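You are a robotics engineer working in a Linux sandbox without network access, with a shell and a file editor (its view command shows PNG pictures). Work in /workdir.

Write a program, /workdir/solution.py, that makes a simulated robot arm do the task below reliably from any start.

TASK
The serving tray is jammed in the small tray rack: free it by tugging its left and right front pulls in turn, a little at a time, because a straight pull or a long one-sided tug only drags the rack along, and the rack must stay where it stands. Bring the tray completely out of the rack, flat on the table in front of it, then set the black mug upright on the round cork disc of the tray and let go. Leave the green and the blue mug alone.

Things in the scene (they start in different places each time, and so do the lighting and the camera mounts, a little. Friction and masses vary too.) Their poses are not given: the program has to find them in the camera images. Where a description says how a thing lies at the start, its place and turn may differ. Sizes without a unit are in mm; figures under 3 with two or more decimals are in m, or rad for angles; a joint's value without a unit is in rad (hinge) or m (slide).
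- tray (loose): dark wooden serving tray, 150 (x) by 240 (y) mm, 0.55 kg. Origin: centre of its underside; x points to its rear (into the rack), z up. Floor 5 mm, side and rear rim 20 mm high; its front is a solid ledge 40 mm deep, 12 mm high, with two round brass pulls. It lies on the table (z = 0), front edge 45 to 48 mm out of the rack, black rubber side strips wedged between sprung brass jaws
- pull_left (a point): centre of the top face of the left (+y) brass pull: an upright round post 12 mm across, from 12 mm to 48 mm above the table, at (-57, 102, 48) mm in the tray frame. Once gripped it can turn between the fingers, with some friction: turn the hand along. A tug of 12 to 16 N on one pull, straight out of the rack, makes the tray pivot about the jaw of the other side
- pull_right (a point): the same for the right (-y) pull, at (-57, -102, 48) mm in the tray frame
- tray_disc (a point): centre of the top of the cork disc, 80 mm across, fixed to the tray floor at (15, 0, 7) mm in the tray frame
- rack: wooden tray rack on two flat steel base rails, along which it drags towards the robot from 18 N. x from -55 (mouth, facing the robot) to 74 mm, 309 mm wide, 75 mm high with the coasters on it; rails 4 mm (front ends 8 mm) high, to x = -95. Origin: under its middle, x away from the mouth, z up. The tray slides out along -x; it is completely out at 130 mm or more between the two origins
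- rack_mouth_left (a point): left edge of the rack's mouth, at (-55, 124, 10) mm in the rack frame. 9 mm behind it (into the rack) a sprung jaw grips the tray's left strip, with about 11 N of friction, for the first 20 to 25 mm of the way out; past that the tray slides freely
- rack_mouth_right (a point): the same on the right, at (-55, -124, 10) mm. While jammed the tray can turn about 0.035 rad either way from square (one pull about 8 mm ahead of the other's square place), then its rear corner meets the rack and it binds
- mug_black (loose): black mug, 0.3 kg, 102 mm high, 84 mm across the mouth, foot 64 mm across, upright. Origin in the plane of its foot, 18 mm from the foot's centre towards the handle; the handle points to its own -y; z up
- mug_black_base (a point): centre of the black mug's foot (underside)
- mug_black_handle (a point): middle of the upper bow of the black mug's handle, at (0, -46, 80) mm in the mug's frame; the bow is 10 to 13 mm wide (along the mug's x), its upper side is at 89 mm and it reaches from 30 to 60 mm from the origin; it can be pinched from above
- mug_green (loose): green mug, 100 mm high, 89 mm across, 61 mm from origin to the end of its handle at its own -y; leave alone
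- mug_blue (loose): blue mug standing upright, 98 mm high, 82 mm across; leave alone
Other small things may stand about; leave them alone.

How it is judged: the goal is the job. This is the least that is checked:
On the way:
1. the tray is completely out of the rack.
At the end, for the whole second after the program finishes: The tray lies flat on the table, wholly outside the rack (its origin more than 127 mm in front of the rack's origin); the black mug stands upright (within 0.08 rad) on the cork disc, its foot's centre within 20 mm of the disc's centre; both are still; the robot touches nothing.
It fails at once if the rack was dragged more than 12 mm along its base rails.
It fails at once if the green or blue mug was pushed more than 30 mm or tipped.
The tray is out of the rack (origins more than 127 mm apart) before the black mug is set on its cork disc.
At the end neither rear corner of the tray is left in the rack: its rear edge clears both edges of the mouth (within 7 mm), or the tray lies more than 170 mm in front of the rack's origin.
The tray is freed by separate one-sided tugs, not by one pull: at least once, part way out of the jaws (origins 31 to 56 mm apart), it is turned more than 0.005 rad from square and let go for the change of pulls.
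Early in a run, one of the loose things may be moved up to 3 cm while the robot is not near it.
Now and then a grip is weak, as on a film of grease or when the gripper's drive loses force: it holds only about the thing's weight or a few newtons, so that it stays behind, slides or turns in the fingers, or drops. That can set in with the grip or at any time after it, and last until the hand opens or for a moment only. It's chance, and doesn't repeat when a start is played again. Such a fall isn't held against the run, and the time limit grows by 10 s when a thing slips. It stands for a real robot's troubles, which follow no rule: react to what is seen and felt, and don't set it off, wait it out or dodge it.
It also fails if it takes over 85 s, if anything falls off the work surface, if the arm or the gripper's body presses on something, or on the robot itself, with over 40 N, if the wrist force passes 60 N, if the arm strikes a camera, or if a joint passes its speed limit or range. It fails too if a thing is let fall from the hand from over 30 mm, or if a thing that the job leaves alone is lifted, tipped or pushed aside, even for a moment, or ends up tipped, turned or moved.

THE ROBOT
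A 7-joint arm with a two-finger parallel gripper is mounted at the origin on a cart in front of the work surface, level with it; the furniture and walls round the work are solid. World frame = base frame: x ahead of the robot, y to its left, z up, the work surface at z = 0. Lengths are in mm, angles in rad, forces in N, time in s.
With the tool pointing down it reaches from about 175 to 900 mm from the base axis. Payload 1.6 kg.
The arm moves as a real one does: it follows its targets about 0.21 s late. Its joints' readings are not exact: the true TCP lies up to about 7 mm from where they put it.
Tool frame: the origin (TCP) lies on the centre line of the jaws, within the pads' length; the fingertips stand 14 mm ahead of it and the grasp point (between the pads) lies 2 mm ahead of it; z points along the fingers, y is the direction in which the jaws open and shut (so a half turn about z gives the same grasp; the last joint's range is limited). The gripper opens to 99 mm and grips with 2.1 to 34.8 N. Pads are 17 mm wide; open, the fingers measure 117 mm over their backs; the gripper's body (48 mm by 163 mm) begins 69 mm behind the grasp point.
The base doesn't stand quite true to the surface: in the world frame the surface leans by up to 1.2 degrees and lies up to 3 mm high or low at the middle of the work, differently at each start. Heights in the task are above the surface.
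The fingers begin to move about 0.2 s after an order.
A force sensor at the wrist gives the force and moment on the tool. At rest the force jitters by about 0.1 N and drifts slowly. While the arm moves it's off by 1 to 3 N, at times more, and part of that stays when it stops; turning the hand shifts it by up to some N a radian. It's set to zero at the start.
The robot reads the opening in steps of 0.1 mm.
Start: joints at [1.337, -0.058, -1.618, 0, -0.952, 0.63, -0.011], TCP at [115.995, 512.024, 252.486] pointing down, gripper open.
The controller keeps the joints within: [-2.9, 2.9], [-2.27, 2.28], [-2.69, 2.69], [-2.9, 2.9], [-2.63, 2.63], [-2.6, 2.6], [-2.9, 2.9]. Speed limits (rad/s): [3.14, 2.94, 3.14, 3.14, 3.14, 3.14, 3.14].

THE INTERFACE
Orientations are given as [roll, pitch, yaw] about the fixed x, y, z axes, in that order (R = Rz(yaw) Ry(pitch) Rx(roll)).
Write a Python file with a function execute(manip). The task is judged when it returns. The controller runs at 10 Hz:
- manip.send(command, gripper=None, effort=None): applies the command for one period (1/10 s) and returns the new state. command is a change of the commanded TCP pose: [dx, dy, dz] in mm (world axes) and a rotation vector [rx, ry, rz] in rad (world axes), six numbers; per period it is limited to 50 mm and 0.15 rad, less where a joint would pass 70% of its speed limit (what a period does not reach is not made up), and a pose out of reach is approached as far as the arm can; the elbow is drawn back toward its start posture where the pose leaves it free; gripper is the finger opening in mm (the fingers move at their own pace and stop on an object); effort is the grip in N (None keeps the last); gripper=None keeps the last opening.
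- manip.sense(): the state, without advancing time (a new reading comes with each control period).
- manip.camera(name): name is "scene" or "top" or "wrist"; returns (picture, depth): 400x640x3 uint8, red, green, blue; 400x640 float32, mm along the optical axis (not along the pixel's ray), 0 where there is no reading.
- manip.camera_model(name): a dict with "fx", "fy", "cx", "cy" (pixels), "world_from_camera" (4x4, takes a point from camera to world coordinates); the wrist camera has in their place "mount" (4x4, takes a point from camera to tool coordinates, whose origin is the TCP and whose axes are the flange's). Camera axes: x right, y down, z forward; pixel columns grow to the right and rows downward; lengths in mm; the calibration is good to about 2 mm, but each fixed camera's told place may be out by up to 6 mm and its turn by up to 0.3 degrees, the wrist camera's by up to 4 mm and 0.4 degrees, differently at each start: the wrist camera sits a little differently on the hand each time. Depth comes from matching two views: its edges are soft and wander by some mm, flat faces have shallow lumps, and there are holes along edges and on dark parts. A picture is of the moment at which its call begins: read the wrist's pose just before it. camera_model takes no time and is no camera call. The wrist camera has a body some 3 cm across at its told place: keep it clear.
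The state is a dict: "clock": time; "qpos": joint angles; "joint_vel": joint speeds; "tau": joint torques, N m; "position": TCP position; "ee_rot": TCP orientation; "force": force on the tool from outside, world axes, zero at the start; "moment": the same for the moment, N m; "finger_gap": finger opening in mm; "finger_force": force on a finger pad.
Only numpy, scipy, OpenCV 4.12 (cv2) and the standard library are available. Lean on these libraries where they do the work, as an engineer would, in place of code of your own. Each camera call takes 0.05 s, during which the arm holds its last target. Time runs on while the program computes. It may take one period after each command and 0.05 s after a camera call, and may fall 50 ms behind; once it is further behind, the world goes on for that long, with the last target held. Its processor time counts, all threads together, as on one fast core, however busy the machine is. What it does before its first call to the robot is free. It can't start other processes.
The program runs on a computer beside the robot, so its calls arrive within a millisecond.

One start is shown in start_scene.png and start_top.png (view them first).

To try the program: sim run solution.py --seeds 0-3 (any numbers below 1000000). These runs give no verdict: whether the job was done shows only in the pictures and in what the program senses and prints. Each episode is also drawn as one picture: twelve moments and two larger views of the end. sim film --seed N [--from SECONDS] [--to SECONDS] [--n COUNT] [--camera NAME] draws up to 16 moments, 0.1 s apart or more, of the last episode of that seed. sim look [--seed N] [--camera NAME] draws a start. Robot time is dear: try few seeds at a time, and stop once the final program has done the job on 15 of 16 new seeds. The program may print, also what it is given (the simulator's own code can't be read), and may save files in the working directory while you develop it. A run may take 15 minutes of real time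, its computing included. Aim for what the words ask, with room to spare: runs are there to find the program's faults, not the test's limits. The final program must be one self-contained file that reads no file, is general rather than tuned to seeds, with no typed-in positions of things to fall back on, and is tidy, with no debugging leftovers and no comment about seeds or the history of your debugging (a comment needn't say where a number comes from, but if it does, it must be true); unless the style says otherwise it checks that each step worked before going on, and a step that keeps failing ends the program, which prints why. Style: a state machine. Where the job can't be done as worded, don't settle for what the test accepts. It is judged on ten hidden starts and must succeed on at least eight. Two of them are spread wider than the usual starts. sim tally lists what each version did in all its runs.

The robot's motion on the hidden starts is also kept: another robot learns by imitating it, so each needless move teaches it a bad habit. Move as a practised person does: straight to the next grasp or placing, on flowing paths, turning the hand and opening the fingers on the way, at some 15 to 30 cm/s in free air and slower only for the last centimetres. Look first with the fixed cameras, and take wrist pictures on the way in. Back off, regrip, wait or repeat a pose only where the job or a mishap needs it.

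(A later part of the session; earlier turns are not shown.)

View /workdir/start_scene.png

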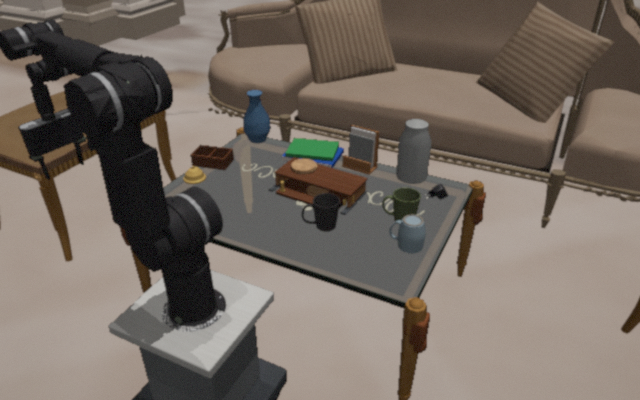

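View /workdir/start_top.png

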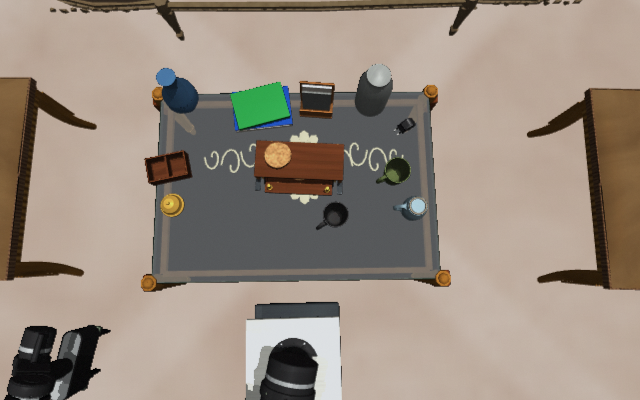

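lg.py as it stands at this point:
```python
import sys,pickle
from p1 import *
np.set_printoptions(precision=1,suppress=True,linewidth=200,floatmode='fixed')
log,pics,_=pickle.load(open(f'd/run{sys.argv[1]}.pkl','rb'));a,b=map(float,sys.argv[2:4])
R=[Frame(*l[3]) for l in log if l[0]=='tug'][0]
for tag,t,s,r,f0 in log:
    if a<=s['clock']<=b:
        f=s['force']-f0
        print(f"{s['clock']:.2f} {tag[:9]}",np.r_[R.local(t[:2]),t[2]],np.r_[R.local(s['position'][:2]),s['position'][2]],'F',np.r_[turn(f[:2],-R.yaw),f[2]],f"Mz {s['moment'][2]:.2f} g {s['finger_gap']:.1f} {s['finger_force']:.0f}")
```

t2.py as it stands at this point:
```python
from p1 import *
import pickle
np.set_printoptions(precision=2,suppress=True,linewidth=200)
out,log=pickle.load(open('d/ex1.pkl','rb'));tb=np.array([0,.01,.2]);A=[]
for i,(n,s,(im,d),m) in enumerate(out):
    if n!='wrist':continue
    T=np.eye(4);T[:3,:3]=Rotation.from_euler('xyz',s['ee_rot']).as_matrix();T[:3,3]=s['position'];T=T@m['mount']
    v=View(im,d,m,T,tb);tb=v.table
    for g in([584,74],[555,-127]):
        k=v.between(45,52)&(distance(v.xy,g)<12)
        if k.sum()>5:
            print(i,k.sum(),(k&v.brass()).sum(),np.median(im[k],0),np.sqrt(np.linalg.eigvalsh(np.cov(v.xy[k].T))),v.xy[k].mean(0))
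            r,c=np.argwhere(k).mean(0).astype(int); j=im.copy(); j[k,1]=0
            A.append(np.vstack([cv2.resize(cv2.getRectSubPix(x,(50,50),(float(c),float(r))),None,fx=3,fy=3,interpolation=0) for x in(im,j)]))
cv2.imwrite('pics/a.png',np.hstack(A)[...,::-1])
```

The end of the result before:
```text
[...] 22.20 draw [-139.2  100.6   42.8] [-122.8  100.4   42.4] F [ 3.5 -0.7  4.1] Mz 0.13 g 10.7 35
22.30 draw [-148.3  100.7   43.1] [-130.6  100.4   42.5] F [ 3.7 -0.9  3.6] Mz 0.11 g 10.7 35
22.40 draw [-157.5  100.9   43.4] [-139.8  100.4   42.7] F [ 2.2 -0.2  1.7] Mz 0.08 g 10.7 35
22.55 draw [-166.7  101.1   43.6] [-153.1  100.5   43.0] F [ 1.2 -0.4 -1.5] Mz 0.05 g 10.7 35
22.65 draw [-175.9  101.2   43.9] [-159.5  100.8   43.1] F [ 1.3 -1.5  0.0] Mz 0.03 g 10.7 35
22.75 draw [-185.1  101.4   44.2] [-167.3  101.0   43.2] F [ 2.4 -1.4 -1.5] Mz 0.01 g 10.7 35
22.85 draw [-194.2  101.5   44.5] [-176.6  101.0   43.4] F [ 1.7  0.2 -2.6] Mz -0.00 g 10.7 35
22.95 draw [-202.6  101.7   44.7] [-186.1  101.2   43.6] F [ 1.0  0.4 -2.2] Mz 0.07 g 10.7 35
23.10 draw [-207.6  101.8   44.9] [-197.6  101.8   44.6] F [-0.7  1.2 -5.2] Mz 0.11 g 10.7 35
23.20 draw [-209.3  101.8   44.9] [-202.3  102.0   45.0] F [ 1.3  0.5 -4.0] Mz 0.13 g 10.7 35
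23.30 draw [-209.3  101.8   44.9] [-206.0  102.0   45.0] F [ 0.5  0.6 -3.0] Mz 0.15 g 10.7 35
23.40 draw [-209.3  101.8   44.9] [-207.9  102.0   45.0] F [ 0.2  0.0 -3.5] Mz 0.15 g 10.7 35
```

```bash
cd /workdir; python3 lg.py 0 24.9 27.2; cat > sh.py <<'E'
import sys,pickle,cv2,numpy as np
log,pics,_=pickle.load(open(f'd/run{sys.argv[1]}.pkl','rb'));a,b=map(float,sys.argv[2:4]);A=[]
for n,s,(im,d),m,t in pics:
    if a<=s['clock']<=b: i=cv2.resize(im[...,::-1],None,fx=.7,fy=.7);cv2.putText(i,f"{s['clock']:.1f} {t}",(5,20),0,.7,(0,0,255),2);A.append(i)
while len(A)%4:A.append(A[0]*0)
cv2.imwrite('pics/a.png',np.vstack([np.hstack(A[i:i+4]) for i in range(0,len(A),4)]))
E
python3 sh.py 0 25 50
```

View /workdir/pics/a.png

View /workdir/pics/film_29_0.png

```text
24.90 grip_pull [-105.8 -101.9   43.0] [-105.6 -101.7   43.4] F [-0.5  0.9  2.6] Mz 0.00 g 10.8 35
25.00 grip_pull [-105.8 -101.9   43.0] [-105.6 -101.7   43.4] F [-0.6  0.9  2.5] Mz 0.02 g 10.8 35
25.10 draw [-108.8 -101.9   43.0] [-105.6 -101.7   43.4] F [-0.5  0.8  4.2] Mz 0.01 g 10.8 35
25.20 draw [-111.8 -101.9   43.1] [-105.6 -101.8   43.3] F [1.7 1.7 4.7] Mz -0.01 g 10.8 35
25.30 draw [-114.8 -101.9   42.7] [-107.2 -101.8   43.3] F [2.2 0.8 4.1] Mz -0.04 g 10.8 35
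25.40 draw [-117.8 -101.9   42.5] [-110.4 -101.8   43.3] F [2.3 1.4 4.8] Mz -0.03 g 10.8 35
25.50 draw [-121.2 -101.9   42.6] [-113.4 -101.7   43.2] F [3.8 2.4 4.6] Mz -0.01 g 10.8 35
25.60 draw [-130.5 -102.0   42.8] [-117.0 -101.7   43.1] F [4.2 2.1 4.2] Mz 0.03 g 10.8 35
25.70 draw [-140.4 -102.0   43.0] [-122.5 -101.7   42.7] F [3.0 2.5 5.2] Mz 0.05 g 10.8 35
25.80 draw [-150.3 -102.0   43.2] [-131.3 -101.7   42.6] F [2.6 2.4 3.1] Mz 0.05 g 10.8 35
25.90 draw [-160.2 -102.1   43.3] [-141.4 -101.7   42.6] F [2.6 2.5 0.7] Mz 0.05 g 10.8 35
26.05 draw [-170.2 -102.1   43.5] [-156.1 -101.8   42.7] F [ 0.2  0.8 -2.1] Mz 0.07 g 10.8 35
26.15 draw [-180.1 -102.1   43.7] [-162.8 -101.9   42.8] F [ 2.6  1.4 -2.9] Mz 0.08 g 10.8 35
26.25 draw [-190.0 -102.2   43.9] [-171.2 -101.9   42.9] F [ 1.2  1.0 -2.0] Mz 0.06 g 10.8 35
26.35 draw [-199.4 -102.2   44.1] [-180.8 -102.0   43.2] F [ 1.7  0.7 -2.8] Mz 0.05 g 10.8 35
26.45 draw [-205.3 -102.2   44.2] [-190.3 -102.2   43.8] F [ 1.0  0.1 -2.5] Mz -0.04 g 10.8 35
26.60 draw [-207.3 -102.2   44.2] [-200.7 -102.3   44.6] F [-0.2  1.0 -1.8] Mz -0.03 g 10.8 35
26.70 draw [-207.3 -102.2   44.2] [-203.9 -102.3   44.8] F [ 0.3  1.2 -2.7] Mz -0.04 g 10.8 35
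26.80 draw [-207.3 -102.2   44.2] [-205.7 -102.3   44.4] F [ 0.5  0.6 -2.3] Mz -0.00 g 10.8 35
26.90 release_p [-205.7 -102.3   44.4] [-206.6 -102.3   44.1] F [ 0.5  0.6 -2.5] Mz -0.00 g 10.8 35
27.00 release_p [-205.7 -102.3   44.4] [-206.7 -102.3   44.0] F [ 0.5  0.5 -2.1] Mz 0.01 g 10.8 35
27.10 release_p [-205.7 -102.3   44.4] [-206.5 -102.3   44.2] F [ 0.8  0.3 -0.2] Mz 0.03 g 27.4 0
```

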